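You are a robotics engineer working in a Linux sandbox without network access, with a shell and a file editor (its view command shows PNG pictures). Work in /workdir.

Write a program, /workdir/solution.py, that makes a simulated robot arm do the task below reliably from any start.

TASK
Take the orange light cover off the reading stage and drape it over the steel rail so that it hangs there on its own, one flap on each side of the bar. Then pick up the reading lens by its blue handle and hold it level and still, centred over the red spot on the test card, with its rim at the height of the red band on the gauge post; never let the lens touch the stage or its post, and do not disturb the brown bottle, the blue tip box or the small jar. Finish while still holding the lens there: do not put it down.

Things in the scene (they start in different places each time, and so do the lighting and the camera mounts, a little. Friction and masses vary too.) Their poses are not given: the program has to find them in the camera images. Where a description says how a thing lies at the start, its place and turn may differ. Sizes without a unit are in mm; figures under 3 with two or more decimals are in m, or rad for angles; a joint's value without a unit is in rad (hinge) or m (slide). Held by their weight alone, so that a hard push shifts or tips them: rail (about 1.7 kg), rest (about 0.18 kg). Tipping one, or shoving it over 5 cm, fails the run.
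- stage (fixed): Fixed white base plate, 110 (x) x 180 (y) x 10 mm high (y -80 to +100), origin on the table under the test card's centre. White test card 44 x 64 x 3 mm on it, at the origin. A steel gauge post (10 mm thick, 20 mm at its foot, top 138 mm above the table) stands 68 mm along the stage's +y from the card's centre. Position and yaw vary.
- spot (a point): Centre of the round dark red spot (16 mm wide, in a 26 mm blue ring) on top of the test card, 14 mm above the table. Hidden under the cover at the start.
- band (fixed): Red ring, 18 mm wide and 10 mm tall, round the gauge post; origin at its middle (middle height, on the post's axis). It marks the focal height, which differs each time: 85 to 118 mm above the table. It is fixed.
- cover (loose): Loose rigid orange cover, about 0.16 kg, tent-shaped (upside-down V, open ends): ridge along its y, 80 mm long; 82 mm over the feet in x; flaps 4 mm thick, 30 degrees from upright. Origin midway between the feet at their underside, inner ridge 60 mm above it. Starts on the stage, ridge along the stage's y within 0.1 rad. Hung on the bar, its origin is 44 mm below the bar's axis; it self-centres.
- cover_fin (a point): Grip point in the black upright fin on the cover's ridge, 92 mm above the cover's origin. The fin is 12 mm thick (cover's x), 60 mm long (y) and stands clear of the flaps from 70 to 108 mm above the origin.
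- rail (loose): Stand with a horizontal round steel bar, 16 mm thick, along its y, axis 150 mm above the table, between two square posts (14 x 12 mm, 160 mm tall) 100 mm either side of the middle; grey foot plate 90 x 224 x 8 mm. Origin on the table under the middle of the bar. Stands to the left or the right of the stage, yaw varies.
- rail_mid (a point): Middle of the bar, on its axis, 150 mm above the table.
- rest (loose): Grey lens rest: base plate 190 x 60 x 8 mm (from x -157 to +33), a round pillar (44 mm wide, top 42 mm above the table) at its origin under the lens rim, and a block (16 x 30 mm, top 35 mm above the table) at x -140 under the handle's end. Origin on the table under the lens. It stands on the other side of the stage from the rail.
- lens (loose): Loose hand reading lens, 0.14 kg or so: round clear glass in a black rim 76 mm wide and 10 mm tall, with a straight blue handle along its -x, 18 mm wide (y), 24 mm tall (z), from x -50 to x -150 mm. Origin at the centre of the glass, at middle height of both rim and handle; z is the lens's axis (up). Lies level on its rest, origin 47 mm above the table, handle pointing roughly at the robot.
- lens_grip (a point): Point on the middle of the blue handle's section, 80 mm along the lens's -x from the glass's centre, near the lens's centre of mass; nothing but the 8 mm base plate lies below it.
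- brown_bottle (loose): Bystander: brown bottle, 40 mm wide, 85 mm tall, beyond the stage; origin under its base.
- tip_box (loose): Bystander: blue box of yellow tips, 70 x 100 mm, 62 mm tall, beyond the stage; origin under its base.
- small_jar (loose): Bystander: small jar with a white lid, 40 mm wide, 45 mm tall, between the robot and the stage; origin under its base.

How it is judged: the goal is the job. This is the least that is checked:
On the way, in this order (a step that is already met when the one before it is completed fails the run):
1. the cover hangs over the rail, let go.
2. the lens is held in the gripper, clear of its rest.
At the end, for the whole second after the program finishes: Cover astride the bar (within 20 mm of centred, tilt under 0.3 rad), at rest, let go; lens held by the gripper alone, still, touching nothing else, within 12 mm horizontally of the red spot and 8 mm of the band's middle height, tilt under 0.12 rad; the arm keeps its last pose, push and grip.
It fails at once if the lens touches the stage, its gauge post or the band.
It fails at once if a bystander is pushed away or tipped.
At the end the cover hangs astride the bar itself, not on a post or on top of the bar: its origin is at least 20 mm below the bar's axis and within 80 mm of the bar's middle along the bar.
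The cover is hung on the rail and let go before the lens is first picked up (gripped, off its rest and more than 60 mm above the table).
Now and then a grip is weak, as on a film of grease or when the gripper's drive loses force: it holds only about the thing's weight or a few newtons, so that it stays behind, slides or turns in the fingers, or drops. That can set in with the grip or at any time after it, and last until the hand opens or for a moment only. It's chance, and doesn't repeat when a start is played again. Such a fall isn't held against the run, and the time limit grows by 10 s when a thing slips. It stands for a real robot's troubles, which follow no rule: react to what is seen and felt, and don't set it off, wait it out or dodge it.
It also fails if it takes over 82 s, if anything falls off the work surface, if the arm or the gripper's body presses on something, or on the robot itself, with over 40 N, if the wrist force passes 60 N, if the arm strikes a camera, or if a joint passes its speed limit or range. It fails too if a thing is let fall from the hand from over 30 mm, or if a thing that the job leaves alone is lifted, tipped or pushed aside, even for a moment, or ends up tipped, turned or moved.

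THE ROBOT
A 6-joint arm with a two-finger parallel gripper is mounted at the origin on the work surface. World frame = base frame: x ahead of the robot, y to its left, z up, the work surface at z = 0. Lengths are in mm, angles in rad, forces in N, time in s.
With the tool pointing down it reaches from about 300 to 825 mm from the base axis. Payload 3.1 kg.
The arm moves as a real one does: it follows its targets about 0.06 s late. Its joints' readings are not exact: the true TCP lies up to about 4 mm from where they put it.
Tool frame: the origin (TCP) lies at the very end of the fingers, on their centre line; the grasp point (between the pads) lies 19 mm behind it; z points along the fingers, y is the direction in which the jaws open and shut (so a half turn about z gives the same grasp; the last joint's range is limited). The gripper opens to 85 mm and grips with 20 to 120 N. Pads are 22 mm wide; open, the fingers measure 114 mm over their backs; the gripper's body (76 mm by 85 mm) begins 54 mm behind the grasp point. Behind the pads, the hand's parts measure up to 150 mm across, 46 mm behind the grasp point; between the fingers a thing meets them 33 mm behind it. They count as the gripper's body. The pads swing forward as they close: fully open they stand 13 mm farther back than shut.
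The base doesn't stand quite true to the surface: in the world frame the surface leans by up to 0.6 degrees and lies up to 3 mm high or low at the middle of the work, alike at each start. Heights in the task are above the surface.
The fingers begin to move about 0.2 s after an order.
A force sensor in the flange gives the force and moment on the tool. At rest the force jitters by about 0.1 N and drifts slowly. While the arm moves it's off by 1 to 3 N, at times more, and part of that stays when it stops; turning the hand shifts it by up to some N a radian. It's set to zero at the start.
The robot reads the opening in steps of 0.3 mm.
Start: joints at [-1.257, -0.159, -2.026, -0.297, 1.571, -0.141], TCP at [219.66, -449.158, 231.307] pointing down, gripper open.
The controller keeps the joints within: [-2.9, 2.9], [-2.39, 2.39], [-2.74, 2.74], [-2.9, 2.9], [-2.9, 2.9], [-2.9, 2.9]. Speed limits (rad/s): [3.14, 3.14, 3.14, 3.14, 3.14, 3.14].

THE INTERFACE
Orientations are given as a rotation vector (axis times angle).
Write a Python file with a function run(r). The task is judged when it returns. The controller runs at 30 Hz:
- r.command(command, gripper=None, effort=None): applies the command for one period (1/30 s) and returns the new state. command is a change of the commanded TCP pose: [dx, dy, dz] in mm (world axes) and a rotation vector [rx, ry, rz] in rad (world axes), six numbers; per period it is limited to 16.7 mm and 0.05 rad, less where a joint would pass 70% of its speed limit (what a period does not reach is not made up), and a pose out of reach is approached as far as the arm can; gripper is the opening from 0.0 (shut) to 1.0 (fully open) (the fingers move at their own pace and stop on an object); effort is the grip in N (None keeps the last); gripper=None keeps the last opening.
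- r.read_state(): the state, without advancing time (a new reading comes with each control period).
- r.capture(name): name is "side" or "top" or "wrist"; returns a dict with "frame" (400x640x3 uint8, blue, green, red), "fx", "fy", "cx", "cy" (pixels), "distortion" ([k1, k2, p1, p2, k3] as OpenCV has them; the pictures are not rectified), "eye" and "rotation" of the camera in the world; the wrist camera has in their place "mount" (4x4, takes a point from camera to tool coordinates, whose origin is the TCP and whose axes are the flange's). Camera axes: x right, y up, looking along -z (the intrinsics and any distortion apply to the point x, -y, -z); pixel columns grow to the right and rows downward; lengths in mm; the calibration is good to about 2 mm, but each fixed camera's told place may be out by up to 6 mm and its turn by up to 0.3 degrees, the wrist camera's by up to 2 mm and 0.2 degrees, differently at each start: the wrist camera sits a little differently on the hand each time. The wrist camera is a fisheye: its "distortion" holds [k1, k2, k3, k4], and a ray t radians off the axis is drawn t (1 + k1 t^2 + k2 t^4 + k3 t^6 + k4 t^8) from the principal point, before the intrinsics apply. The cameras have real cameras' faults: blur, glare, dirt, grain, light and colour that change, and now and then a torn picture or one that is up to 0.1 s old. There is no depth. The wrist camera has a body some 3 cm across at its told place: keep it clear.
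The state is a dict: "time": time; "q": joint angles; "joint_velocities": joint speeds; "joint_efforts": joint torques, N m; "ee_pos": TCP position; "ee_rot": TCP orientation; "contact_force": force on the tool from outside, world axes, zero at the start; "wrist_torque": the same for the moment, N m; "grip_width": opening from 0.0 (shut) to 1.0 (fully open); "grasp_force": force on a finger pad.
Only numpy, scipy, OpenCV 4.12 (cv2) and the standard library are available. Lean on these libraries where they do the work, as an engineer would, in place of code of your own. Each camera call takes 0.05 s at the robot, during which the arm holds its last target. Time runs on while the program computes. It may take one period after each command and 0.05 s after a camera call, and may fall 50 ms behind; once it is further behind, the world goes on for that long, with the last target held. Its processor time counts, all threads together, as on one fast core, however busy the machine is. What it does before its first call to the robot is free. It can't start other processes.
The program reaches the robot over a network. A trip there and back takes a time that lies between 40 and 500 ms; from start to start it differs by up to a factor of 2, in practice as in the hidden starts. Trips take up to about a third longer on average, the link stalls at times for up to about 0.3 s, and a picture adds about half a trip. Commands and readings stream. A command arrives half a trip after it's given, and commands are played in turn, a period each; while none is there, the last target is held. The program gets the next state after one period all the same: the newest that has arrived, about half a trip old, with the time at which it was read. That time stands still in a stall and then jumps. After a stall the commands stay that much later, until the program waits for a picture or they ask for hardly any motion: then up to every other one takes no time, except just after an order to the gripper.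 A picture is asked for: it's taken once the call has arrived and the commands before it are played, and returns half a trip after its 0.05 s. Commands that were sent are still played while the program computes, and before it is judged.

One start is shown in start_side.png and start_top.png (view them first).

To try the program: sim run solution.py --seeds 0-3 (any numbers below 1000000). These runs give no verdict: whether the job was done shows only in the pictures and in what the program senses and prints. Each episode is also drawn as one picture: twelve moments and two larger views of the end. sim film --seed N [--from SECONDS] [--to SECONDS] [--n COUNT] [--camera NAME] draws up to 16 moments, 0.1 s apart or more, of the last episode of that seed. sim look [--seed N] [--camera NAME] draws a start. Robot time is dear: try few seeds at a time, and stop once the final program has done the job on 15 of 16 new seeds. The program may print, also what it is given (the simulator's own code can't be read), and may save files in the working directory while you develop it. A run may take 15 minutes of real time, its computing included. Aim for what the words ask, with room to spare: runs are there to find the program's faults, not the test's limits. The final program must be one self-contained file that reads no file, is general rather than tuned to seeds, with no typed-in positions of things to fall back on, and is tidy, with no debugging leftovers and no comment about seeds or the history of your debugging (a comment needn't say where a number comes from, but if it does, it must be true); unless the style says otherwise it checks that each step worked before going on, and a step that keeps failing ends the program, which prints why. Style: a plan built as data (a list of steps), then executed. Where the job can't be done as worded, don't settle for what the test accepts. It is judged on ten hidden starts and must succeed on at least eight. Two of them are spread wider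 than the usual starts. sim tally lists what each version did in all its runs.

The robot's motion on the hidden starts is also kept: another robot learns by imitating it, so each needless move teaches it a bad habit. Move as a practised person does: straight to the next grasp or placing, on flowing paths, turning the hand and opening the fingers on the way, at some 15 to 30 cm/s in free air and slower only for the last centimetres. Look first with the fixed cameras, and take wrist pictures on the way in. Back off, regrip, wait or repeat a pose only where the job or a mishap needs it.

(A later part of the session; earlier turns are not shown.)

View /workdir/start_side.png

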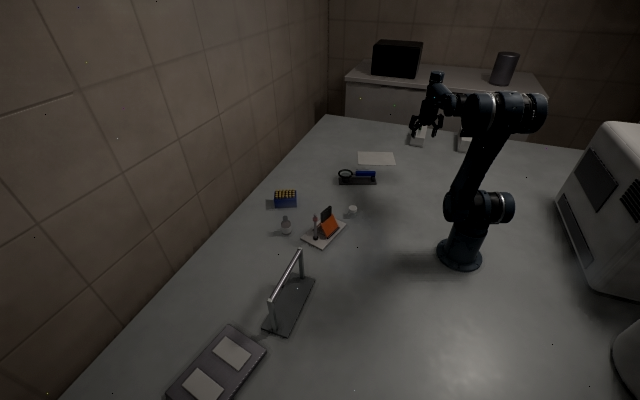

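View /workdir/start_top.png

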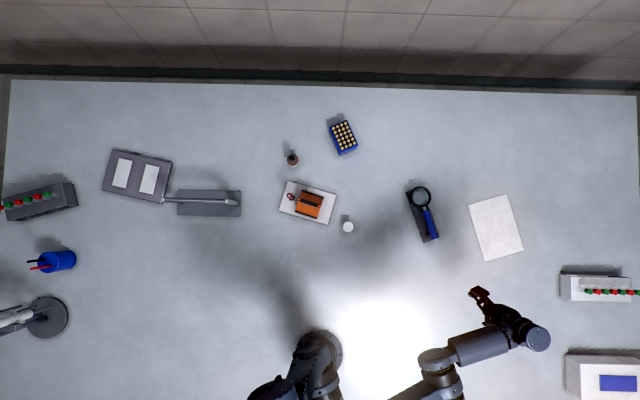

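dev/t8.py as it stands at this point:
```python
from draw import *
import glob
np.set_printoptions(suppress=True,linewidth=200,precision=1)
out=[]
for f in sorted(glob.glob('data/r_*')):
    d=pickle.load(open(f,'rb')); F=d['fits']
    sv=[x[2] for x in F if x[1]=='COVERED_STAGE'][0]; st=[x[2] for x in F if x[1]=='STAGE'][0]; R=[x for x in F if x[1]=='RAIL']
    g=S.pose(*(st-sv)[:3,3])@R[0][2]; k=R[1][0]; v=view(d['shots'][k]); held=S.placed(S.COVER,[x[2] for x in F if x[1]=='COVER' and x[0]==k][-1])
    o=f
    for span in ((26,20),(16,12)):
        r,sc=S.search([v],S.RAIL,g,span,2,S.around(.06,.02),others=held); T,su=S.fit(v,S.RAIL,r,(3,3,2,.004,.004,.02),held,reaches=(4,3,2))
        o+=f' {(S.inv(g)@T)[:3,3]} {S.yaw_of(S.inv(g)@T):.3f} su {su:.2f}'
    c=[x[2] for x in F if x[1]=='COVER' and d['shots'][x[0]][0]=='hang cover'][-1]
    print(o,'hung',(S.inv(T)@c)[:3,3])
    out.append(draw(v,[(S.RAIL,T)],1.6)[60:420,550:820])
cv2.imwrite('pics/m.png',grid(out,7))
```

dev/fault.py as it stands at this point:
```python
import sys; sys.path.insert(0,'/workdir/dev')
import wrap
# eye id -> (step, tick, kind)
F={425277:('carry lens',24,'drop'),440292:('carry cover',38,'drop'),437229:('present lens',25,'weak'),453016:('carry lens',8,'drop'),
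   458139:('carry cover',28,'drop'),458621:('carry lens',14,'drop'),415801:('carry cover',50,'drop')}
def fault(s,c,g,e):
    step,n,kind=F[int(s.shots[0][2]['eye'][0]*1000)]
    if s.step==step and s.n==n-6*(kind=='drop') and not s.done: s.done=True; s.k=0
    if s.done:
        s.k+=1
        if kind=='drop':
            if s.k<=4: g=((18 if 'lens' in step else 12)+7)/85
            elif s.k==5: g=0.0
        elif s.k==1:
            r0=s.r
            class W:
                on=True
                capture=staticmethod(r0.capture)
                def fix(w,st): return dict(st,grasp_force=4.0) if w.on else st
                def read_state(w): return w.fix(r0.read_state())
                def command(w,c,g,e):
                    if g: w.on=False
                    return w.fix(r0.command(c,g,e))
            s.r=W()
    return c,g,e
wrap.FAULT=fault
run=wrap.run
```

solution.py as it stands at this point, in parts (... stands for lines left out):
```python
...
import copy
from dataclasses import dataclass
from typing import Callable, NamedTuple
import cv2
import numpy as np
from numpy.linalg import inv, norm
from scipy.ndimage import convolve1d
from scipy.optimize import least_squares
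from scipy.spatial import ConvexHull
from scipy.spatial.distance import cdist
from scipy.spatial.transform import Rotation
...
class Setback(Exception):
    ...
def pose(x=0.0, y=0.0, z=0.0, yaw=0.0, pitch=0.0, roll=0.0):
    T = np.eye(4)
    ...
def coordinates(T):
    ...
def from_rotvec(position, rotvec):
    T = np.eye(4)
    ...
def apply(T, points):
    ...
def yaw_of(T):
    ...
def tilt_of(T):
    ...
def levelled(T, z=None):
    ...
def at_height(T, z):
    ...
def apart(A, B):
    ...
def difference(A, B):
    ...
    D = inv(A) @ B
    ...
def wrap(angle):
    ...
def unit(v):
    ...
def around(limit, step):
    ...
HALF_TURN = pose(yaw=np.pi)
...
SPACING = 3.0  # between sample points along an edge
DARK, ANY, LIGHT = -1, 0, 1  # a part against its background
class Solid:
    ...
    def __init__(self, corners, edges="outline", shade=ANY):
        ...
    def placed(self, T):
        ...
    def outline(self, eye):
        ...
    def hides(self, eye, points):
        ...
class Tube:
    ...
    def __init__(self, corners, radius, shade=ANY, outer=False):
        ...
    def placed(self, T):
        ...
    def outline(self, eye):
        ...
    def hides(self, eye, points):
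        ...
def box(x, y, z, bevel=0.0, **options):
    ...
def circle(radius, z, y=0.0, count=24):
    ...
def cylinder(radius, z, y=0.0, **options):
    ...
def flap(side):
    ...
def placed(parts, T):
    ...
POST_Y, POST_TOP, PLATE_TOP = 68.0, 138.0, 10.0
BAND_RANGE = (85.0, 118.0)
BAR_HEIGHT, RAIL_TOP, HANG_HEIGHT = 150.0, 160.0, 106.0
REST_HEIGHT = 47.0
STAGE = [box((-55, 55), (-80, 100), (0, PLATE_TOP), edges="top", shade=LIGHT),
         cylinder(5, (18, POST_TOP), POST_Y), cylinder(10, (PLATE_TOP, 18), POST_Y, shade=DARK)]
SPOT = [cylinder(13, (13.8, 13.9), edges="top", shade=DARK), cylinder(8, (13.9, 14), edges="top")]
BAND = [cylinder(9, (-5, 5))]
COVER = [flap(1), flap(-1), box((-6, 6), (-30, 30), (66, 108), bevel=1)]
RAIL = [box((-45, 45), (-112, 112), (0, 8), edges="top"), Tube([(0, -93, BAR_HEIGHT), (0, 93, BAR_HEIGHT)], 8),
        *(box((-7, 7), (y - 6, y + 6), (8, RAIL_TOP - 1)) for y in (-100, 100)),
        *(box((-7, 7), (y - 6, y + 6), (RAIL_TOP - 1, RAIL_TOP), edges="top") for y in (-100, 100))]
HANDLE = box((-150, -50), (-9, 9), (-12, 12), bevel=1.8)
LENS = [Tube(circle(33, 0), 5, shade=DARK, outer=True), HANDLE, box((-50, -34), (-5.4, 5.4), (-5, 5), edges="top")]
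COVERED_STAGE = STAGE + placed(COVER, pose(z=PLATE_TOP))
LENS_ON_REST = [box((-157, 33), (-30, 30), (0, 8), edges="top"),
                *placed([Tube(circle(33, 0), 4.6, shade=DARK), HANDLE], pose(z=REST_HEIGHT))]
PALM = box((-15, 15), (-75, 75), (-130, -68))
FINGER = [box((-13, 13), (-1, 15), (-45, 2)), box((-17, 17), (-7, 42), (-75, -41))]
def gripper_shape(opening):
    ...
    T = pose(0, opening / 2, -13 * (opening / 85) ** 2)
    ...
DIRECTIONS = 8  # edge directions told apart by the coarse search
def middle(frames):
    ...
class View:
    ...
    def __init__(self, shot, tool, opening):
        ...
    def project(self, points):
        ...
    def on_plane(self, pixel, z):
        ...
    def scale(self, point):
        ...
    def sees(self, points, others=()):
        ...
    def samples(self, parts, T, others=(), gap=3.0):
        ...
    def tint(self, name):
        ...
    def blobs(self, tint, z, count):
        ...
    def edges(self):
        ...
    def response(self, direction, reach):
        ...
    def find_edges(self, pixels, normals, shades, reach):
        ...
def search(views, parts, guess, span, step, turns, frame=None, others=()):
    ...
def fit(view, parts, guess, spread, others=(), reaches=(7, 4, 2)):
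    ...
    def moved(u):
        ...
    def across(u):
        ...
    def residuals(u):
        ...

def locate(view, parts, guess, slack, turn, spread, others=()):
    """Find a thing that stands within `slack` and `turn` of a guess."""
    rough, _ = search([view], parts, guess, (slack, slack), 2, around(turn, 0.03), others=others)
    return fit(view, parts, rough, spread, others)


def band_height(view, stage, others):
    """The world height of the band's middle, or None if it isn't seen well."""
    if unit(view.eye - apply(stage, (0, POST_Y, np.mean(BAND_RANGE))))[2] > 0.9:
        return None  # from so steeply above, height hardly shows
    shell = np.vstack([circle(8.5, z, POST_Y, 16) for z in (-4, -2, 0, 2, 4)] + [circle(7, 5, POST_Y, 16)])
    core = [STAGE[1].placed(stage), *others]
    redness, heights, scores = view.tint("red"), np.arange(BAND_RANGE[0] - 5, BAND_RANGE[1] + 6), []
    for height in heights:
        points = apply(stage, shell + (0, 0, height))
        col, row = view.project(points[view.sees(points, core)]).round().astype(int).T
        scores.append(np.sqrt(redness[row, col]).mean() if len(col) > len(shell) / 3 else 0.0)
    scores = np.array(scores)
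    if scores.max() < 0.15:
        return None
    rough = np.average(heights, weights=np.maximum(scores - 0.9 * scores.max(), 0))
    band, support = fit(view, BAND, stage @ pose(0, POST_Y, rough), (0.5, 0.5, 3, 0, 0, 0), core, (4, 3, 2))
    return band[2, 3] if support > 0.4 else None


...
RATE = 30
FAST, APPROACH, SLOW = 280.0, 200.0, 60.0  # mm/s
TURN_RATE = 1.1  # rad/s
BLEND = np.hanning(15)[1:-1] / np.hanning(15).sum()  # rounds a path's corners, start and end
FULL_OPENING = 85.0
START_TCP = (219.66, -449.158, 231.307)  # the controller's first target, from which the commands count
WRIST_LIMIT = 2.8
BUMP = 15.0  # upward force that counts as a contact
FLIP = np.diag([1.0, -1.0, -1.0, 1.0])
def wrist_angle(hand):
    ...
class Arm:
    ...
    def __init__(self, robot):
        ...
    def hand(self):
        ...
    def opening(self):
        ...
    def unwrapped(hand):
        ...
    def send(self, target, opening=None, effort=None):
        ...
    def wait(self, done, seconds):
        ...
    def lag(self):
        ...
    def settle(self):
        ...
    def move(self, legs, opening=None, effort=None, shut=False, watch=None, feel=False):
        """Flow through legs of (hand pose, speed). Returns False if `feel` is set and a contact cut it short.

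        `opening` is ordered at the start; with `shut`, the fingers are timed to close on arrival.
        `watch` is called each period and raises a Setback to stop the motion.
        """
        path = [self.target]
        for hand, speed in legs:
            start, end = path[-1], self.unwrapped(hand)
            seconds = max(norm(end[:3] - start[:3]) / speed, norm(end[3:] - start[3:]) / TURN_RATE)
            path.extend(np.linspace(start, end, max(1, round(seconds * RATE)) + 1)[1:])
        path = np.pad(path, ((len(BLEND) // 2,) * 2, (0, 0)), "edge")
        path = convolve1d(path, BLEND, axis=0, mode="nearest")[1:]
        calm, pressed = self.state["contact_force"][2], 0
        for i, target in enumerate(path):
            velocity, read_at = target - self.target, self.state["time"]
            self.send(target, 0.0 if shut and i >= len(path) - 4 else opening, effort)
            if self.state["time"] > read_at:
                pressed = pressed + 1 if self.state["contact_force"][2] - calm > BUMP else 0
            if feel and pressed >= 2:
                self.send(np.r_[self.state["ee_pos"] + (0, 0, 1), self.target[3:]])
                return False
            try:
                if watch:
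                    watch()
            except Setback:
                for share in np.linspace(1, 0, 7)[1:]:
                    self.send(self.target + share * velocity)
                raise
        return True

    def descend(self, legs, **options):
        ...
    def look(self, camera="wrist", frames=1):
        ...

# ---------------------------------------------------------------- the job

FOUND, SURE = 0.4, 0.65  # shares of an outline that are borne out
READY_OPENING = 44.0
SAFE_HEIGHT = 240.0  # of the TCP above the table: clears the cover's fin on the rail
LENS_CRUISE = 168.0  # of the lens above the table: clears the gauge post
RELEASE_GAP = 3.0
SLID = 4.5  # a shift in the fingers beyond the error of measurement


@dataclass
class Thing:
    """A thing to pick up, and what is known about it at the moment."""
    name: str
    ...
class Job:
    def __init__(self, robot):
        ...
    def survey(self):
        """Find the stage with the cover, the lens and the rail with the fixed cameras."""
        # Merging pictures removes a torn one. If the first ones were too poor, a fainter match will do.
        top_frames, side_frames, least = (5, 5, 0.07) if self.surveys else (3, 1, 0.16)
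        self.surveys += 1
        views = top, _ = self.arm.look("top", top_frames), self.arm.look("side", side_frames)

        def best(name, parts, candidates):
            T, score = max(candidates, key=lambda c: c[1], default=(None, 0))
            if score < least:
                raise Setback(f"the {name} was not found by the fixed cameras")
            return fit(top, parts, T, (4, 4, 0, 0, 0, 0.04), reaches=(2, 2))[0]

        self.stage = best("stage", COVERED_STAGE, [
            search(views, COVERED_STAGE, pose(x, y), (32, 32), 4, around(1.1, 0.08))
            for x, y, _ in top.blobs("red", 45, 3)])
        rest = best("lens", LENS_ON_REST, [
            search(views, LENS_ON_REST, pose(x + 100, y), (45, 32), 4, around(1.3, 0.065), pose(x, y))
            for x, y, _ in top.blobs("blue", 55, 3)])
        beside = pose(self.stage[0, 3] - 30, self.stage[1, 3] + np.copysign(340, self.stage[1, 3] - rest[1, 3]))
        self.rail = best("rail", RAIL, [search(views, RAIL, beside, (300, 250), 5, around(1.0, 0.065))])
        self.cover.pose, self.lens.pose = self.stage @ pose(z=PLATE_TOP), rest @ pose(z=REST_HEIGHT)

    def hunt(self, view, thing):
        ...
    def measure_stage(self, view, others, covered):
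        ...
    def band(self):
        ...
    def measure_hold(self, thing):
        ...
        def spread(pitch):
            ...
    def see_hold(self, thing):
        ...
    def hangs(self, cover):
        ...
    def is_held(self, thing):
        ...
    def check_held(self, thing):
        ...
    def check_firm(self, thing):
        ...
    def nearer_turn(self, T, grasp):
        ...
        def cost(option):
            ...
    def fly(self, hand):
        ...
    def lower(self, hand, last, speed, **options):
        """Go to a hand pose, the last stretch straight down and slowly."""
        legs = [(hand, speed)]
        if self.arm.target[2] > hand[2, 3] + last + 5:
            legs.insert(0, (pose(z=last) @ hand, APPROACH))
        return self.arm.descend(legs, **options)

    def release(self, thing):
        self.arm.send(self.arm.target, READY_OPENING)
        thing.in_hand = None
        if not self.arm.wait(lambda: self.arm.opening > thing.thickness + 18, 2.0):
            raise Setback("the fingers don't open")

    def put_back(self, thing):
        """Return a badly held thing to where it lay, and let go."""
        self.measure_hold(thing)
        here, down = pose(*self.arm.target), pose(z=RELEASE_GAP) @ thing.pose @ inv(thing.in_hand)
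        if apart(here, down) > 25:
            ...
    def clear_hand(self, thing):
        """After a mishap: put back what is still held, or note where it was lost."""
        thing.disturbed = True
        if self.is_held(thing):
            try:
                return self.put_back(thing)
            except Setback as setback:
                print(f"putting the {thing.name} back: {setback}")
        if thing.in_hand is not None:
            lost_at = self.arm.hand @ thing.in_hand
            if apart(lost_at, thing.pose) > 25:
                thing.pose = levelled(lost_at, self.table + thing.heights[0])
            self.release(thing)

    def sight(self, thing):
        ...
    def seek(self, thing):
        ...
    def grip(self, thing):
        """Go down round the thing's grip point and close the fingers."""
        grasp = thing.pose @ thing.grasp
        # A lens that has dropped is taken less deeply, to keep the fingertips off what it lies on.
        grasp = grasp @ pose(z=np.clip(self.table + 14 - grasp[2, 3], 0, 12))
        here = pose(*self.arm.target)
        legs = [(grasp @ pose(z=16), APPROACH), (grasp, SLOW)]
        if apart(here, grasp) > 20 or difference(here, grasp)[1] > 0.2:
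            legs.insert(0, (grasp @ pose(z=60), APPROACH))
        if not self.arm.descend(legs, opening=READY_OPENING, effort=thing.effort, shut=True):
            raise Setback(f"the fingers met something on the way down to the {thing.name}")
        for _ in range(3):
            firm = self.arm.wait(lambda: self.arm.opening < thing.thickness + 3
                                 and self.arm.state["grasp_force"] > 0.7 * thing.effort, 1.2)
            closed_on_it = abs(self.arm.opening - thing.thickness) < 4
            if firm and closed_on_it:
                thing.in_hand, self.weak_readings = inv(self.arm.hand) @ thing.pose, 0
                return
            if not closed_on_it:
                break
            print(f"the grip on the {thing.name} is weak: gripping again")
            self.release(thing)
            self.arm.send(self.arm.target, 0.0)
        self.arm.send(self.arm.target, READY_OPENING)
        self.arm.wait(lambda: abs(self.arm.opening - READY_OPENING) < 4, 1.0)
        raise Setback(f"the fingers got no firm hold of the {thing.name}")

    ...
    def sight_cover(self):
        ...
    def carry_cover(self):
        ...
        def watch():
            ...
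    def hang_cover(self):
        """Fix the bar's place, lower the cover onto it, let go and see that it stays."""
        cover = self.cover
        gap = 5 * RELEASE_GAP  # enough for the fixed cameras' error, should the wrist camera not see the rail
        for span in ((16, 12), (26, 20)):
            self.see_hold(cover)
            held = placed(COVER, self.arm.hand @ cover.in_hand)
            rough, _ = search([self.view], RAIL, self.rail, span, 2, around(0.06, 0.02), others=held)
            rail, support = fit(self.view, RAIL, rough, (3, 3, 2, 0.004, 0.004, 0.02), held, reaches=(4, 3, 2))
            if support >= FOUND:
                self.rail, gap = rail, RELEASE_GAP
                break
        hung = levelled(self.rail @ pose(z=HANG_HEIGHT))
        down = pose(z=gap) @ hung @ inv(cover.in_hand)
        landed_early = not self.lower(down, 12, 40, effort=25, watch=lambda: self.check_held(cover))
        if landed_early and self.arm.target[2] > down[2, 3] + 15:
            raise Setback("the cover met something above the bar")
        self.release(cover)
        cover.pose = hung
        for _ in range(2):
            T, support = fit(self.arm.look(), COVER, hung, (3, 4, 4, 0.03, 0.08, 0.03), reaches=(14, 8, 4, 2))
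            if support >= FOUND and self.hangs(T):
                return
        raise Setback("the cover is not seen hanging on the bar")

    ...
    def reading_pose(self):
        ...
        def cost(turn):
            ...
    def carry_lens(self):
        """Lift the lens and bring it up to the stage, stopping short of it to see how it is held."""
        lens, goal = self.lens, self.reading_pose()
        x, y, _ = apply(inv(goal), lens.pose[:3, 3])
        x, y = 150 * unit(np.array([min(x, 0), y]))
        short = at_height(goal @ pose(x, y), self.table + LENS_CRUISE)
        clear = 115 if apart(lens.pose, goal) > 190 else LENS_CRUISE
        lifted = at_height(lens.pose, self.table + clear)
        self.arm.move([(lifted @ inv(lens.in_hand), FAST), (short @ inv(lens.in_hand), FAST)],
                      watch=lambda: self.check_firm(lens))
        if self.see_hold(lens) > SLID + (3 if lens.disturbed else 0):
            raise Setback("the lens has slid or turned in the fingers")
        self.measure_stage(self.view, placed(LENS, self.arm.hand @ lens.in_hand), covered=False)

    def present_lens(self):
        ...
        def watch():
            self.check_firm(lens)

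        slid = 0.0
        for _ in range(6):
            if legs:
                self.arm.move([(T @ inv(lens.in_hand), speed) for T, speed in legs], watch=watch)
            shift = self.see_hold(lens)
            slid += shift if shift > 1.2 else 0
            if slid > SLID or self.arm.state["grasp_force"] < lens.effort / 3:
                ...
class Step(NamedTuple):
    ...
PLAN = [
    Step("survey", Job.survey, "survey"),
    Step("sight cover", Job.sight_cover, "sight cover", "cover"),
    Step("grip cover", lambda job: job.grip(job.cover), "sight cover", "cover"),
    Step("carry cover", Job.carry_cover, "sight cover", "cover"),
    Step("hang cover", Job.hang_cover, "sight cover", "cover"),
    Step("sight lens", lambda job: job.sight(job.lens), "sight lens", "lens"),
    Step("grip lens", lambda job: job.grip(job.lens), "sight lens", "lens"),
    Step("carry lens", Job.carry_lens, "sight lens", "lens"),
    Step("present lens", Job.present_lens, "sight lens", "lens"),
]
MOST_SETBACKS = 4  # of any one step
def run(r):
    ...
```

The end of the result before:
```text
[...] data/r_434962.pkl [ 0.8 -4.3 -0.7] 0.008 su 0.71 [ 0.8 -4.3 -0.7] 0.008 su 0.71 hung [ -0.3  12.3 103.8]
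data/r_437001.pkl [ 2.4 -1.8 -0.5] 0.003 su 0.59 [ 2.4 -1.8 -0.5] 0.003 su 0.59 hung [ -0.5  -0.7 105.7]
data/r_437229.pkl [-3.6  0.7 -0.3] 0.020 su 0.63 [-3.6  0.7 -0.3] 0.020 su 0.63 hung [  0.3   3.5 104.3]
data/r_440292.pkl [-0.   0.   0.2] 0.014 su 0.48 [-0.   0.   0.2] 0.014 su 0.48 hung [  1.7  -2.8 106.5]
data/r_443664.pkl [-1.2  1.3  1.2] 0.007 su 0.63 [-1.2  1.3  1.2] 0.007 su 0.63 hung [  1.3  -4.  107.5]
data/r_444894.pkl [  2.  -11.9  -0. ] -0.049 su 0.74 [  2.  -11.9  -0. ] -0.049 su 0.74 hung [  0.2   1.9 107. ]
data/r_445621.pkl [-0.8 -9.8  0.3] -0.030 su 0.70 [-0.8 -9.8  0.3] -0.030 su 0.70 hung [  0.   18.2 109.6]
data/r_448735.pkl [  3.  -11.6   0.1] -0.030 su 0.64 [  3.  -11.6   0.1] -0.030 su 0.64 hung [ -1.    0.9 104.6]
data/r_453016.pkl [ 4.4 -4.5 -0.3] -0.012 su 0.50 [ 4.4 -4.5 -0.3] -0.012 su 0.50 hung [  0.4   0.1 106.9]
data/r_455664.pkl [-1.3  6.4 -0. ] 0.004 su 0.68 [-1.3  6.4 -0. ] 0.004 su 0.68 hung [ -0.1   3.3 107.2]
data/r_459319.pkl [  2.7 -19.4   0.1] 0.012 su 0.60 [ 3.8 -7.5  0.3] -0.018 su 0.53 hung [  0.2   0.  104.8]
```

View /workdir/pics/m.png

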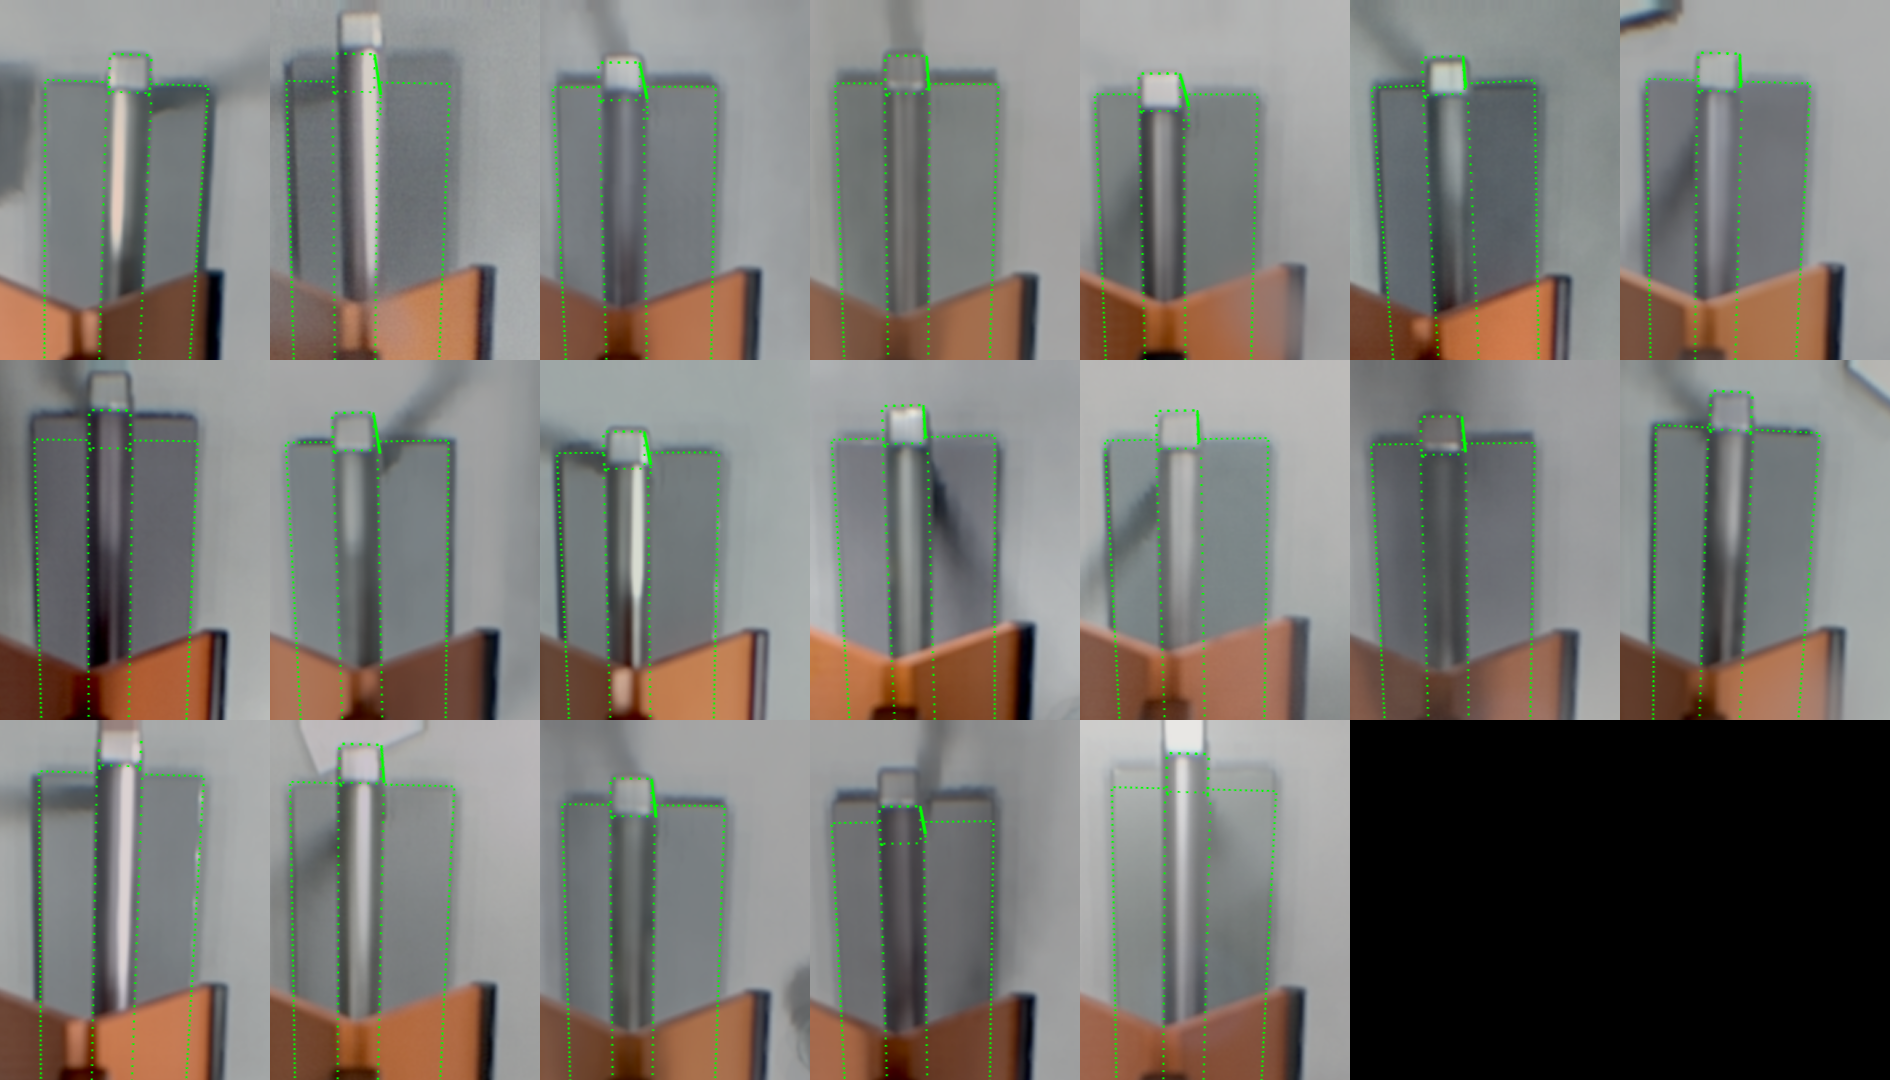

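```bash
cd /workdir; python3 - <<'E'
s=open('solution.py').read()
def rep(a,b):
    global s
    assert s.count(a)>=1,a
    s=s.replace(a,b)
def between(a,b,new):
    global s
    i=s.index(a); j=s.index(b,i); s=s[:i]+new+s[j:]
between("RAIL = [","HANDLE =",'''RAIL_CAPS = [box((-7, 7), (y - 6, y + 6), (RAIL_TOP - 1, RAIL_TOP), edges="top") for y in (-100, 100)]
RAIL_POSTS = [box((-7, 7), (y - 6, y + 6), (8, RAIL_TOP - 1)) for y in (-100, 100)]
RAIL = [box((-45, 45), (-112, 112), (0, 8), edges="top"), Tube([(0, -93, BAR_HEIGHT), (0, 93, BAR_HEIGHT)], 8),
        *RAIL_POSTS, *RAIL_CAPS]
RAIL_ENDS = [*RAIL_CAPS, *(Tube([(-45, y, 8), (45, y, 8)], 0.3) for y in (-112, 112))]
''')
rep('''def band_height(''','''def find_rail(views, guess, span, step, turns, others=()):
    """search() for the rail. Its long edges say little about its place along the bar, so its ends decide that."""
    rough, score = search(views, RAIL, guess, span, step, turns, others=others)
    return search(views[:1], RAIL_ENDS, rough, (0, 22), 2, [0], others=others)[0], score


def band_height(''')
rep("[search(views, RAIL, beside,","[find_rail(views, beside,")
rep("search([self.view], RAIL, self.rail, span, 2, around(0.06, 0.02), others=held)","find_rail([self.view], self.rail, span, 2, around(0.08, 0.02), held)")
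rep("((16, 12), (26, 20))","((16, 4), (26, 12))")
open('solution.py','w').write(s)
s=open('dev/t8.py').read()
s=s.replace("((26,20),(16,12))","((16,4),)").replace("S.search([v],S.RAIL,g,span,2,S.around(.06,.02),others=held)","S.find_rail([v],g,span,2,S.around(.08,.02),held)")
s=s.replace("g=S.pose(*(st-sv)[:3,3])@R[0][2];","V=[view(x) for x in d['shots'][:2]]; r0,_=S.find_rail(V,S.pose(sv[0,3]-30,R[0][2][1,3]+2),(300,50),5,S.around(1,.065)); r0,_=S.fit(V[0],S.RAIL,r0,(4,4,0,0,0,.04),reaches=(2,2)); g=S.pose(*(st-sv)[:3,3])@r0;")
open('dev/t8.py','w').write(s)
E
python3 dev/t8.py
```

View /workdir/pics/m.png

```text
data/r_413781.pkl [ 0.4 -1.6 -0.1] -0.036 su 0.61 hung [ -0.4  -0.7 108.3]
data/r_424560.pkl [-1.6 -2.6 -0.5] 0.001 su 0.55 hung [  3.   18.7 108.9]
data/r_425277.pkl [0.3 3.2 1.2] -0.027 su 0.60 hung [ -1.    0.7 103.9]
data/r_426731.pkl [ 4.5 -6.2 -0.2] -0.010 su 0.61 hung [  2.    5.5 109.8]
data/r_428845.pkl [ 2.8 -0.1  0.3] 0.010 su 0.62 hung [  0.3  -2.4 107.3]
data/r_428911.pkl [-2.9 -4.4  0.5] -0.003 su 0.51 hung [ -1.8  -7.3 108. ]
data/r_428912.pkl [0.4 2.4 0.3] 0.005 su 0.57 hung [  0.5   0.2 109.6]
data/r_432778.pkl [-4.5  0.4 -0.3] -0.013 su 0.84 hung [  0.8  17.8 111.1]
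data/r_434962.pkl [ 3.2 -0.  -0.7] -0.041 su 0.73 hung [ -0.5  10.6 103.8]
data/r_437001.pkl [ 1.9 -4.3 -0.5] 0.010 su 0.58 hung [ -0.2   1.2 105.8]
data/r_437229.pkl [ 0.8  1.  -0.7] -0.015 su 0.59 hung [ -0.4   6.2 104.8]
data/r_440292.pkl [-0.4  2.3 -0.2] -0.005 su 0.52 hung [  1.6  -2.8 106.9]
data/r_443664.pkl [-0.7 -1.8  0.6] 0.009 su 0.69 hung [  1.3   1.4 108.1]
data/r_444894.pkl [-1.7  3.3  0. ] 0.007 su 0.75 hung [  0.2   0.1 107. ]
data/r_445621.pkl [-1.7 -3.   0. ] 0.002 su 0.69 hung [  0.1  22.  110. ]
data/r_448735.pkl [ 2.3 -8.   0.5] -0.028 su 0.54 hung [ -0.4   3.8 104.2]
data/r_453016.pkl [ 3.9 -4.5 -0.2] 0.003 su 0.54 hung [  1.   -0.2 106.9]
data/r_455664.pkl [-1.4 -2.7 -0.6] -0.012 su 0.65 hung [  0.1  20.4 107.8]
data/r_459319.pkl [  2.7 -11.1   0.5] -0.021 su 0.66 hung [  0.8  14.2 104.6]
```

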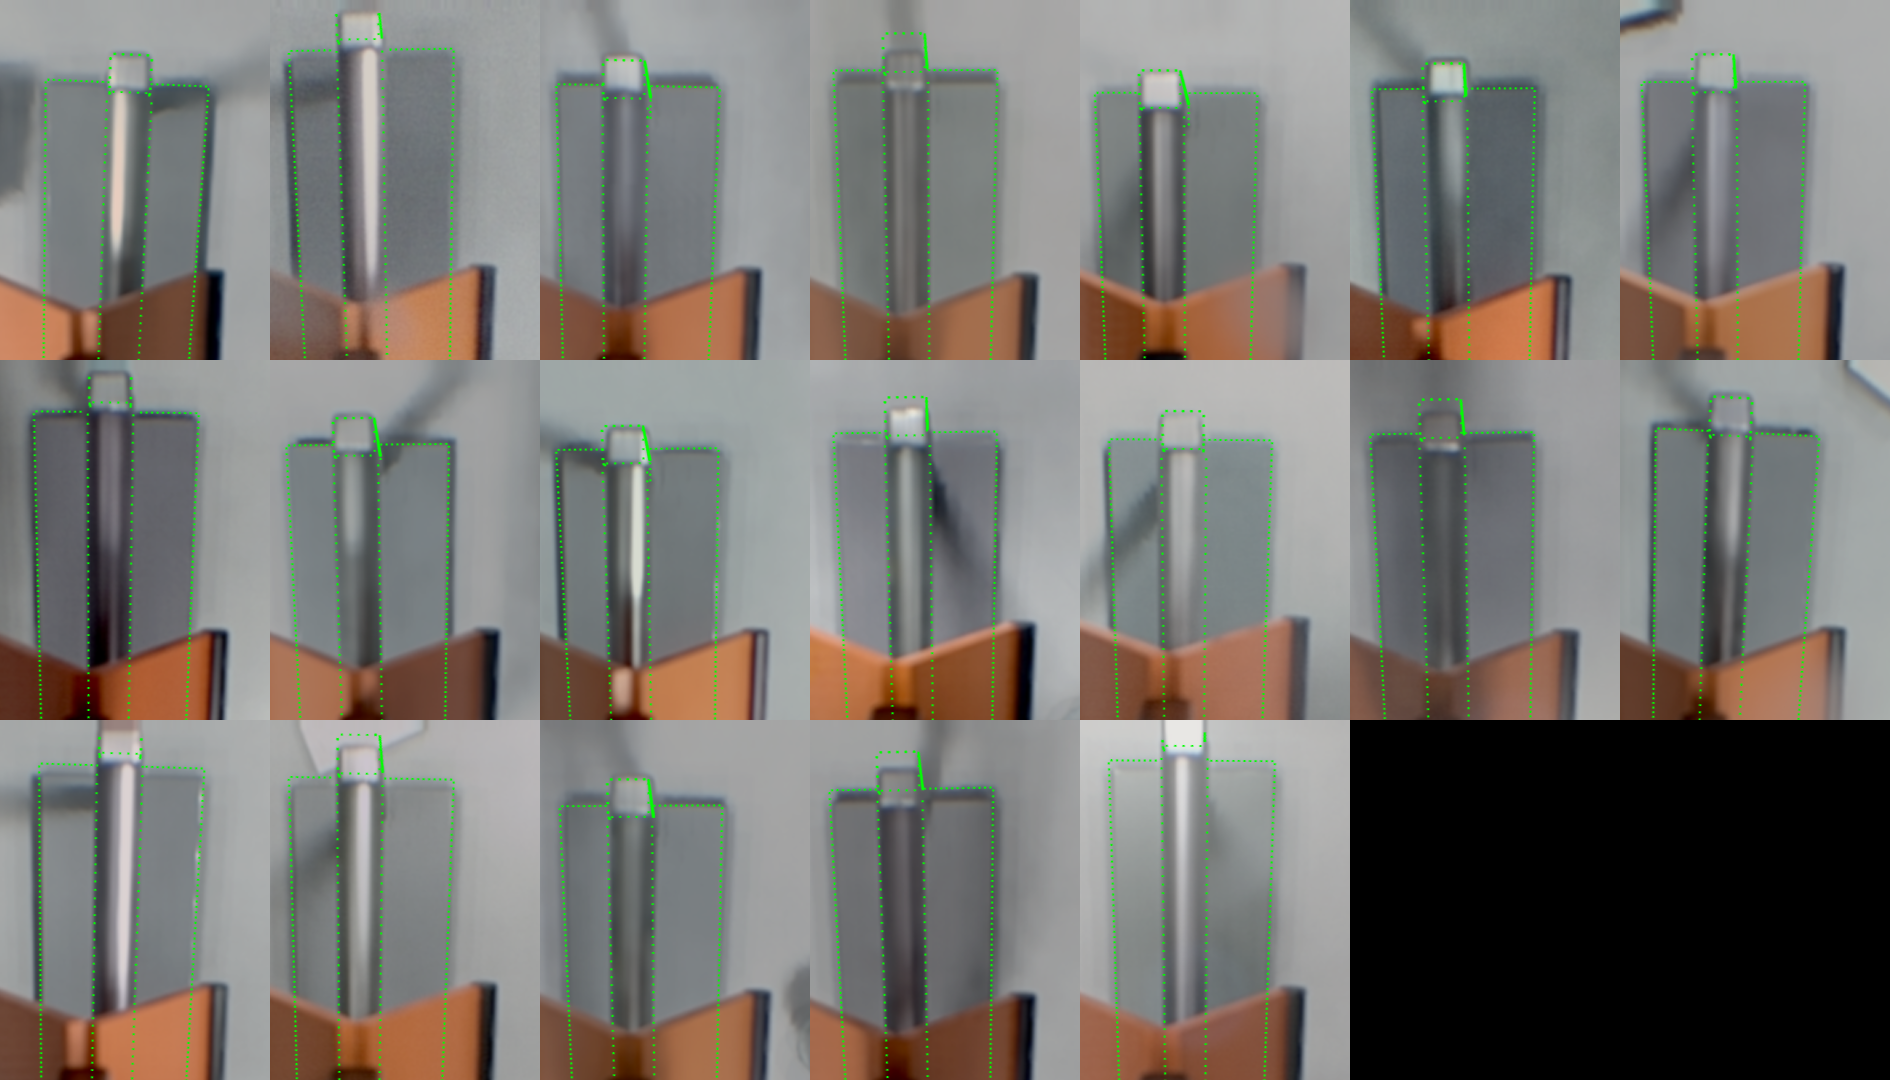

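```bash
cd /workdir; python3 - <<'E'
s=open('solution.py').read()
def rep(a,b):
    global s
    assert s.count(a)>=1,a
    s=s.replace(a,b)
rep('''            self.send(target, 0.0 if shut and i >= len(path) - 4 else opening, effort)
''','''            self.send(target, orders.get(i), effort if i == 0 else None)
''')
rep('''        calm, pressed =''','''        orders = {0: opening, len(path) - 4: 0.0 if shut else None}
        calm, pressed =''')
rep("RELEASE_GAP = 3.0","RELEASE_GAP = 3.5  # left under a thing when it is let go")
rep("gap = 5 * RELEASE_GAP","gap = 15.0")
rep('''                thing.pose = levelled(lost_at, self.table + thing.heights[0])
            self.release(thing)
''','''                thing.pose = levelled(lost_at, self.table + thing.heights[0])
            thing.in_hand = None
            self.open_fingers()
''')
rep('''        self.arm.send(self.arm.target, READY_OPENING)
        self.arm.wait(lambda: abs(self.arm.opening - READY_OPENING) < 4, 1.0)
        raise''','''        self.open_fingers()
        raise''')
rep('''    def release(self, thing):
        self.arm.send(self.arm.target, READY_OPENING)
        thing.in_hand = None
        if not self.arm.wait(lambda: self.arm.opening > thing.thickness + 18, 2.0):
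            raise Setback("the fingers don't open")
''','''    def open_fingers(self):
        self.arm.send(self.arm.target, READY_OPENING)
        return self.arm.wait(lambda: self.arm.opening > READY_OPENING - 12, 2.0)

    def release(self, thing):
        if not self.open_fingers():
            raise Setback("the fingers don't open")
        thing.in_hand = None
''')
rep("            if slid > SLID or","            if slid > 3 or")
rep("SLID + (3 if lens.disturbed else 0)","SLID + (1.5 if lens.disturbed else 0)")
rep("SLID = 4.5","SLID = 5.0")
open('solution.py','w').write(s)
s=open('dev/fault.py').read()
s=s.replace("458621:('carry lens',14,'drop'),415801:('carry cover',50,'drop')","458621:('x',0,'turn'),415801:('hang cover',16,'drop'),428911:('x',0,'lost'),426731:('carry lens',15,'drop')")
s=s.replace("    if s.step==step and","""    import solution as S, numpy as np
    L=s.job.lens
    if kind=='turn':
        if not hasattr(s,'g0'): s.g0=L.grasp; s.t=0; L.grasp=S.pose(-80,0,0,0,.35)@S.pose(z=-21)
        if s.t==0 and s.step=='grip lens':
            s.t=1; cl=s.job.reading_pose
            def rp():
                L.grasp=s.g0; L.in_hand=S.inv(s.g0); del s.job.reading_pose; return cl()
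            s.job.reading_pose=rp
        return c,g,e
    if kind=='lost':
        if s.step=='hang cover' and not s.done: s.done=True; L.pose=S.pose(-110,-420)@L.pose
        return c,g,e
    if s.step==step and""").replace("elif s.k==5: g=0.0","elif s.k==5: g=0.0")
open('dev/fault.py','w').write(s)
E
sim run dev/fault.py --seeds 14-16 > dev/o.txt;  sim run dev/fault.py --seeds 1-2 >> dev/o.txt; grep -v -e survey -e printed -e BAND -e STAGE dev/o.txt
```

```text
seed 14: ran (39.75 s, 5.68 s of it while the program computed)
  peaks (forces smoothed over 0.04 s; joint_speed as a share of its limit): {'wrist_N': 7.94, 'joint_speed': 0.42}
        3.6 sight cover  COVER         su 0.83   513.1  -87.6    1.8   0.16  0.004 -0.000
        3.6 sight cover  COVER         su 0.79   513.4  -87.7    3.4   0.16  0.000  0.000
    6.6 s, carry cover: the cover slipped out of the fingers
        8.2 sight cover  COVER         su 0.16   528.9   50.6   -2.2   0.06  0.014  0.025
        8.3 sight cover  COVER         su 0.49   488.8  -33.9   -4.6   0.20 -0.043  0.115
        8.5 sight cover  COVER         su 0.59   516.6  -40.2   82.4   0.21 -0.032 -0.018
        8.6 sight cover  COVER         su 0.24   656.9   91.8  100.2   0.30  0.024  0.003
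        9.8 sight cover  COVER         su 0.29   505.5  -64.6   80.9   0.21 -0.039 -0.010
        9.9 sight cover  COVER         su 0.40   610.4 -102.8   -4.5  -1.19  0.024  0.028
       10.0 sight cover  COVER         su 0.33   491.9  -39.4   -1.9   0.18 -0.002  0.117
       10.0 sight cover  COVER         su 0.41   576.4 -106.5   92.8  -1.43 -0.038  0.015
       15.0 sight cover  COVER         su 0.41   505.2  -27.1   83.9  -2.93 -0.008  0.048
       15.1 sight cover  COVER         su 0.54   670.4 -140.6   -1.9  -0.63 -0.017 -0.004
       15.2 sight cover  COVER         su 0.45   518.5  -28.3   -4.2   0.20  0.010 -0.044
       15.2 sight cover  COVER         su 0.55   614.9 -101.3  100.5  -0.58  0.026 -0.037
       15.3 sight cover  COVER         su 0.54   508.1  -25.6  101.6   0.21  0.025 -0.046
    14.9 s, sight cover: the cover is not seen lying so that it can be gripped
       16.8 sight cover  COVER         su 0.25   608.4  -83.0  101.8   2.55 -0.022  0.040
       16.8 sight cover  COVER         su 0.35   628.5 -116.2   -1.7  -0.55  0.001 -0.031
       16.9 sight cover  COVER         su 0.37   519.3  -38.8   -4.7   0.29 -0.047 -0.047
       17.0 sight cover  COVER         su 0.46   656.7 -124.7   97.1  -0.93  0.035 -0.025
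       17.1 sight cover  COVER         su 0.32   565.9  -50.4  100.5   0.73  0.012  0.004
       17.7 sight cover  COVER         su 0.30   633.1 -117.1  100.9   2.65 -0.023  0.028
       17.8 sight cover  COVER         su 0.40   663.7 -133.6   -5.4   0.62 -0.009  0.021
       17.9 sight cover  COVER         su 0.32   518.5  -36.7   -2.0   0.20  0.004  0.014
       18.0 sight cover  COVER         su 0.37   655.6 -115.1  103.3  -1.03  0.004  0.040
       18.0 sight cover  COVER         su 0.33   567.0  -49.9  100.2   0.72  0.002 -0.001
       23.1 sight cover  COVER         su 0.30   633.3 -117.2  102.1   2.66 -0.036  0.029
       23.2 sight cover  COVER         su 0.37   621.3 -106.9   -5.0  -1.25 -0.058 -0.007
       23.2 sight cover  COVER         su 0.35   517.9  -34.3   -3.2   0.20  0.007  0.038
       23.3 sight cover  COVER         su 0.39   656.9 -122.8   99.3  -0.93 -0.018 -0.007
       23.4 sight cover  COVER         su 0.32   547.4  -66.8   96.7   0.21  0.042 -0.036
    23.0 s, sight cover: the cover is not seen lying so that it can be gripped
       24.0 sight cover  COVER         su 0.30   630.4 -115.7   98.5   2.64 -0.018  0.017
       24.1 sight cover  COVER         su 0.36   614.1 -114.7   -4.0  -1.52 -0.015 -0.020
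       24.2 sight cover  COVER         su 0.35   519.6  -38.1   -5.4   0.30 -0.052 -0.050
       24.3 sight cover  COVER         su 0.40   656.0 -113.5  105.4  -1.05  0.007  0.060
       24.4 sight cover  COVER         su 0.32   566.6  -49.2   99.7   0.72  0.001  0.006
       25.0 sight cover  COVER         su 0.33   629.5 -102.7   99.3   2.55 -0.033  0.004
       25.1 sight cover  COVER         su 0.37   615.7 -114.5   -4.8  -1.53 -0.004  0.011
       25.2 sight cover  COVER         su 0.42   510.3  -40.6   -2.4   0.51 -0.082 -0.036
       25.2 sight cover  COVER         su 0.35   655.9 -114.8  103.9  -1.03 -0.009  0.047
       25.3 sight cover  COVER         su 0.29   566.7  -48.9   98.6   0.73 -0.007  0.001
       30.3 sight cover  COVER         su 0.32   634.3 -115.9  102.2   2.66 -0.042  0.023
       30.4 sight cover  COVER         su 0.39   592.9  -85.4   -1.1  -0.92 -0.003 -0.021
       30.4 sight cover  COVER         su 0.36   519.2  -31.3   -5.2   0.28  0.025  0.051
       30.5 sight cover  COVER         su 0.34   649.8  -91.0  101.3   1.47  0.015 -0.002
       30.6 sight cover  COVER         su 0.33   547.8  -63.9   97.8   0.21  0.012  0.017
    30.2 s, sight cover: the cover is not seen lying so that it can be gripped
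       31.2 sight cover  COVER         su 0.29   630.2 -115.8   99.1   2.64 -0.025  0.019
       31.3 sight cover  COVER         su 0.47   667.8 -134.0   -3.4   0.51 -0.023  0.031
       31.4 sight cover  COVER         su 0.43   510.4  -40.6   -2.3   0.51 -0.085 -0.035
       31.5 sight cover  COVER         su 0.41   654.4 -113.8  100.4  -1.03  0.042  0.030
       31.6 sight cover  COVER         su 0.31   567.0  -49.4   99.8   0.73 -0.002  0.001
       32.2 sight cover  COVER         su 0.32   630.2 -102.7   98.8   2.56 -0.032 -0.007
       32.3 sight cover  COVER         su 0.37   673.9 -137.4   -0.0  -1.05  0.006 -0.038
       32.4 sight cover  COVER         su 0.34   519.5  -38.7   -4.8   0.31 -0.055 -0.057
       32.5 sight cover  COVER         su 0.37   634.1 -122.9  101.1  -0.57  0.038  0.013
       32.5 sight cover  COVER         su 0.33   547.5  -65.0   98.6   0.21  0.019  0.009
       37.7 sight cover  COVER         su 0.32   630.1 -103.9  101.2   2.56 -0.024  0.017
       37.8 sight cover  COVER         su 0.40   662.2 -136.7   -4.2  -0.90  0.038 -0.025
       37.8 sight cover  COVER         su 0.36   519.4  -32.6    1.9   0.20 -0.031  0.058
       37.9 sight cover  COVER         su 0.36   649.1  -92.6   98.7   1.47  0.025  0.003
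       38.0 sight cover  COVER         su 0.31   547.6  -67.4   96.5   0.21  0.040 -0.046
    37.6 s, sight cover: the cover is not seen lying so that it can be gripped
    giving up: 'sight cover' failed 4 times
    band [98.1] id 458139
seed 15: ran (30.69 s, 1.54 s of it while the program computed)
  peaks (forces smoothed over 0.04 s; joint_speed as a share of its limit): {'wrist_N': 7.57, 'joint_speed': 0.54}
        4.4 sight cover  COVER         su 0.81   561.4  110.0    3.1  -0.20  0.004 -0.001
        4.5 sight cover  COVER         su 0.77   561.5  109.9    5.3  -0.20  0.000  0.000
        8.4 hang cover   COVER         su 0.72   450.8  302.8  186.6  -0.13 -0.001  0.000
        8.4 hang cover   RAIL          su 0.75   449.2  302.2   -4.9  -0.12 -0.002 -0.001
       10.0 hang cover   COVER         su 0.58   448.7  303.8  102.1  -0.14  0.002  0.009
       13.3 sight lens   LENS          su 0.74   434.8 -252.3   40.8   0.55  0.000 -0.001
       17.0 carry lens   LENS          su 0.29   512.8  -30.3  162.5  -0.20  0.000 -0.001
       17.2 carry lens   LENS          su 0.66   505.3  -28.3  191.5  -0.19 -0.473  0.001
    17.0 s, carry lens: the lens has slid or turned in the fingers
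       17.3 carry lens   LENS          su 0.68   505.6  -27.7  191.7  -0.19 -0.473  0.001
       20.3 carry lens   LENS          su 0.62   435.0 -253.2   89.7   0.54 -0.001 -0.002
       23.2 sight lens   LENS          su 0.85   437.7 -252.5   41.2   0.55  0.018 -0.009
       26.9 carry lens   LENS          su 0.90   514.6  -29.8  164.2  -0.18  0.001 -0.001
       28.7 present lens LENS          su 0.91   564.6  115.3  113.3  -0.18 -0.002  0.001
    holding the lens 2.4 mm off the spot and +0.5 mm from the band's middle, which is 116.5 mm above the table
    band [112.4 111.2] id 458621
seed 16: ran (22.02 s, 2.08 s of it while the program computed)
  peaks (forces smoothed over 0.04 s; joint_speed as a share of its limit): {'wrist_N': 40.05, 'joint_speed': 0.34}
        3.9 sight cover  COVER         su 0.57   496.3   -4.7    7.1  -0.15 -0.002 -0.002
        3.9 sight cover  COVER         su 0.67   496.2   -4.4    4.8  -0.15  0.000  0.000
        7.9 hang cover   COVER         su 0.77   471.3 -310.6  183.5   0.23  0.005  0.001
        7.9 hang cover   RAIL          su 0.75   475.8 -313.7   -4.8   0.24  0.003  0.000
    8.8 s, hang cover: the cover slipped out of the fingers
       10.6 sight cover  COVER         su 0.31   478.7 -299.0   -1.4   0.23 -0.000  0.033
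       10.7 sight cover  COVER         su 0.38   460.9 -303.4    0.4   0.31  0.062 -0.007
       10.7 sight cover  COVER         su 0.42   448.1 -262.8    2.2   0.22 -0.068  0.053
       10.8 sight cover  COVER         su 0.59   478.3 -314.2   96.5   0.23  0.011  0.008
       10.9 sight cover  COVER         su 0.04   559.9 -194.3  101.1   0.36  0.002  0.001
       11.8 sight cover  COVER         su 0.60   478.1 -314.2   96.1   0.24  0.037  0.025
       11.9 sight cover  COVER         su 0.37   465.4 -306.1   -0.2   0.31  0.017  0.045
       12.0 sight cover  COVER         su 0.37   477.5 -237.2   -0.6  -1.34  0.085 -0.042
       12.1 sight cover  COVER         su 0.59   478.0 -314.3   97.0   0.24  0.039  0.024
       12.2 sight cover  COVER         su 0.59   478.0 -314.3   96.8   0.23  0.039  0.025
       15.2 sight lens   LENS          su 0.83   524.1  291.4   42.7   0.07  0.001  0.000
       18.1 carry lens   LENS          su 0.85   509.7  145.8  164.4  -0.11  0.000 -0.003
       20.0 present lens LENS          su 0.91   492.2   -5.9  116.2  -0.11 -0.000 -0.001
    holding the lens 2.5 mm off the spot and +0.6 mm from the band's middle, which is 120.3 mm above the table
    band [115.7 114.5] id 415801
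seed 14 drawn, picture: /workdir/pics/film_42_14.png
seed 15 drawn, picture: /workdir/pics/film_42_15.png
seed 16 drawn, picture: /workdir/pics/film_42_16.png
3 run
seed 1: ran (28.11 s, 2.98 s of it while the program computed)
  peaks (forces smoothed over 0.04 s; joint_speed as a share of its limit): {'wrist_N': 4.7, 'joint_speed': 0.37}
        4.2 sight cover  COVER         su 0.78   513.9  105.4    4.6   0.20  0.004 -0.001
        4.3 sight cover  COVER         su 0.80   514.1  105.5    4.3   0.20  0.000  0.000
    6.4 s, carry cover: the grip on the cover went weak
        7.8 sight cover  COVER         su 0.82   511.5  105.8    3.0   0.20  0.005 -0.015
       11.7 hang cover   COVER         su 0.71   501.0 -223.9  185.7  -0.07  0.004 -0.001
       11.8 hang cover   RAIL          su 0.55   494.8 -230.5   -5.3  -0.07  0.003 -0.000
       13.4 hang cover   COVER         su 0.74   495.8 -230.0   99.1  -0.09 -0.003 -0.005
       16.1 sight lens   LENS          su 0.02   355.1  -91.1   41.2   0.21 -0.000  0.000
       16.2 sight lens   LENS          su 0.31   453.4 -171.6    8.9   1.51  0.007  0.004
       16.3 sight lens   LENS          su 0.16   464.9 -192.7    8.8   1.37  0.006  0.004
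       16.4 sight lens   LENS          su 0.28   449.7 -158.4   23.2   1.53  0.013 -0.025
       16.5 sight lens   LENS          su 0.18   443.7 -197.4   23.1   1.57 -0.001 -0.009
       16.6 sight lens   LENS          su 0.27   446.7 -144.1   41.1   1.53  0.001 -0.036
       16.7 sight lens   LENS          su 0.20   462.4 -184.1   39.9   1.35  0.002  0.003
       17.3 sight lens   LENS          su 0.02   355.1  -91.5   41.3   0.21 -0.000  0.000
       17.4 sight lens   LENS          su 0.35   461.4  -98.5    6.4   1.49  0.014  0.001
       17.5 sight lens   LENS          su 0.19   476.8 -229.3    8.6   1.25 -0.004  0.006
       17.7 sight lens   LENS          su 0.31   453.8 -158.0   22.7   1.48  0.021  0.040
       17.8 sight lens   LENS          su 0.16   463.9 -204.1   23.0   1.35 -0.015 -0.004
       17.9 sight lens   LENS          su 0.28   447.5 -142.8   42.6   1.52  0.000 -0.036
       17.9 sight lens   LENS          su 0.20   471.7 -188.4   42.4   1.25  0.009  0.004
       19.9 sight lens   LENS          su 0.78   483.7  359.9    7.9   0.11 -0.010  0.021
       20.0 sight lens   LENS          su 0.37   730.1  -23.3    9.5   1.24  0.017  0.006
       20.1 sight lens   LENS          su 0.81   482.5  355.5   23.9   0.11 -0.006  0.018
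       20.1 sight lens   LENS          su 0.37   726.5  -21.7   25.2   1.24  0.012  0.006
       20.2 sight lens   LENS          su 0.77   481.9  350.7   40.4   0.11 -0.001  0.012
       20.2 sight lens   LENS          su 0.45   719.3  -19.8   40.7   1.19  0.004  0.000
       21.4 sight lens   LENS          su 0.84   483.0  343.4   41.2   0.17 -0.016 -0.025
       24.4 carry lens   LENS          su 0.88   480.7  251.2  164.9   0.25  0.001 -0.003
       26.3 present lens LENS          su 0.87   514.6  107.2   98.4   0.26 -0.000 -0.002
    holding the lens 1.1 mm off the spot and +0.8 mm from the band's middle, which is 102.6 mm above the table
    band [97.8 96.4] id 428911
seed 2: ran (29.62 s, 1.96 s of it while the program computed)
  peaks (forces smoothed over 0.04 s; joint_speed as a share of its limit): {'wrist_N': 8.36, 'joint_speed': 0.42}
        4.1 sight cover  COVER         su 0.67   574.3   65.2    4.7  -0.32  0.001 -0.001
        4.2 sight cover  COVER         su 0.81   574.4   65.7    1.2  -0.33  0.000  0.000
    6.3 s, carry cover: the grip on the cover went weak
        7.7 sight cover  COVER         su 0.79   569.5   66.0   -0.4  -0.33  0.009  0.004
       11.8 hang cover   COVER         su 0.33   547.9 -311.8  178.3  -0.33  0.002 -0.002
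       12.0 hang cover   COVER         su 0.78   545.1 -321.4  181.2  -0.32  0.002 -0.158
       12.0 hang cover   RAIL          su 0.51   556.5 -311.5   -8.6  -0.34  0.001  0.000
       13.5 hang cover   COVER         su 0.70   557.0 -307.5   97.7  -0.32  0.017 -0.002
       16.6 sight lens   LENS          su 0.80   454.9  265.4   41.9   0.13  0.000 -0.000
    19.4 s, carry lens: the lens slipped out of the fingers
       20.9 sight lens   LENS          su 0.25   467.1  175.8    3.3  -0.23 -0.034  0.005
       21.0 sight lens   LENS          su 0.78   467.7  168.8    5.2   0.10  0.017 -0.046
       21.1 sight lens   LENS          su 0.45   460.7  167.3    4.3   0.10 -0.010 -0.024
       21.1 sight lens   LENS          su 0.77   467.7  168.9    6.3   0.11  0.009 -0.047
       21.2 sight lens   LENS          su 0.39   460.9  167.2   21.4   0.09 -0.023 -0.041
       21.4 sight lens   LENS          su 0.47   287.2  154.6   38.0  -3.07  0.000  0.042
       21.5 sight lens   LENS          su 0.29   342.3  224.7   38.7  -3.06  0.014 -0.043
       22.5 sight lens   LENS          su 0.82   467.7  168.6    4.5   0.11  0.015 -0.017
       26.0 carry lens   LENS          su 0.85   463.6  174.0  162.4  -0.25  0.002 -0.002
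       27.7 present lens LENS          su 0.87   570.6   62.4  102.9  -0.26 -0.002  0.000
    holding the lens 1.6 mm off the spot and -0.2 mm from the band's middle, which is 108.6 mm above the table
    band [102.  101.9] id 426731
seed 1 drawn, picture: /workdir/pics/film_44_1.png
seed 2 drawn, picture: /workdir/pics/film_44_2.png
2 run
```

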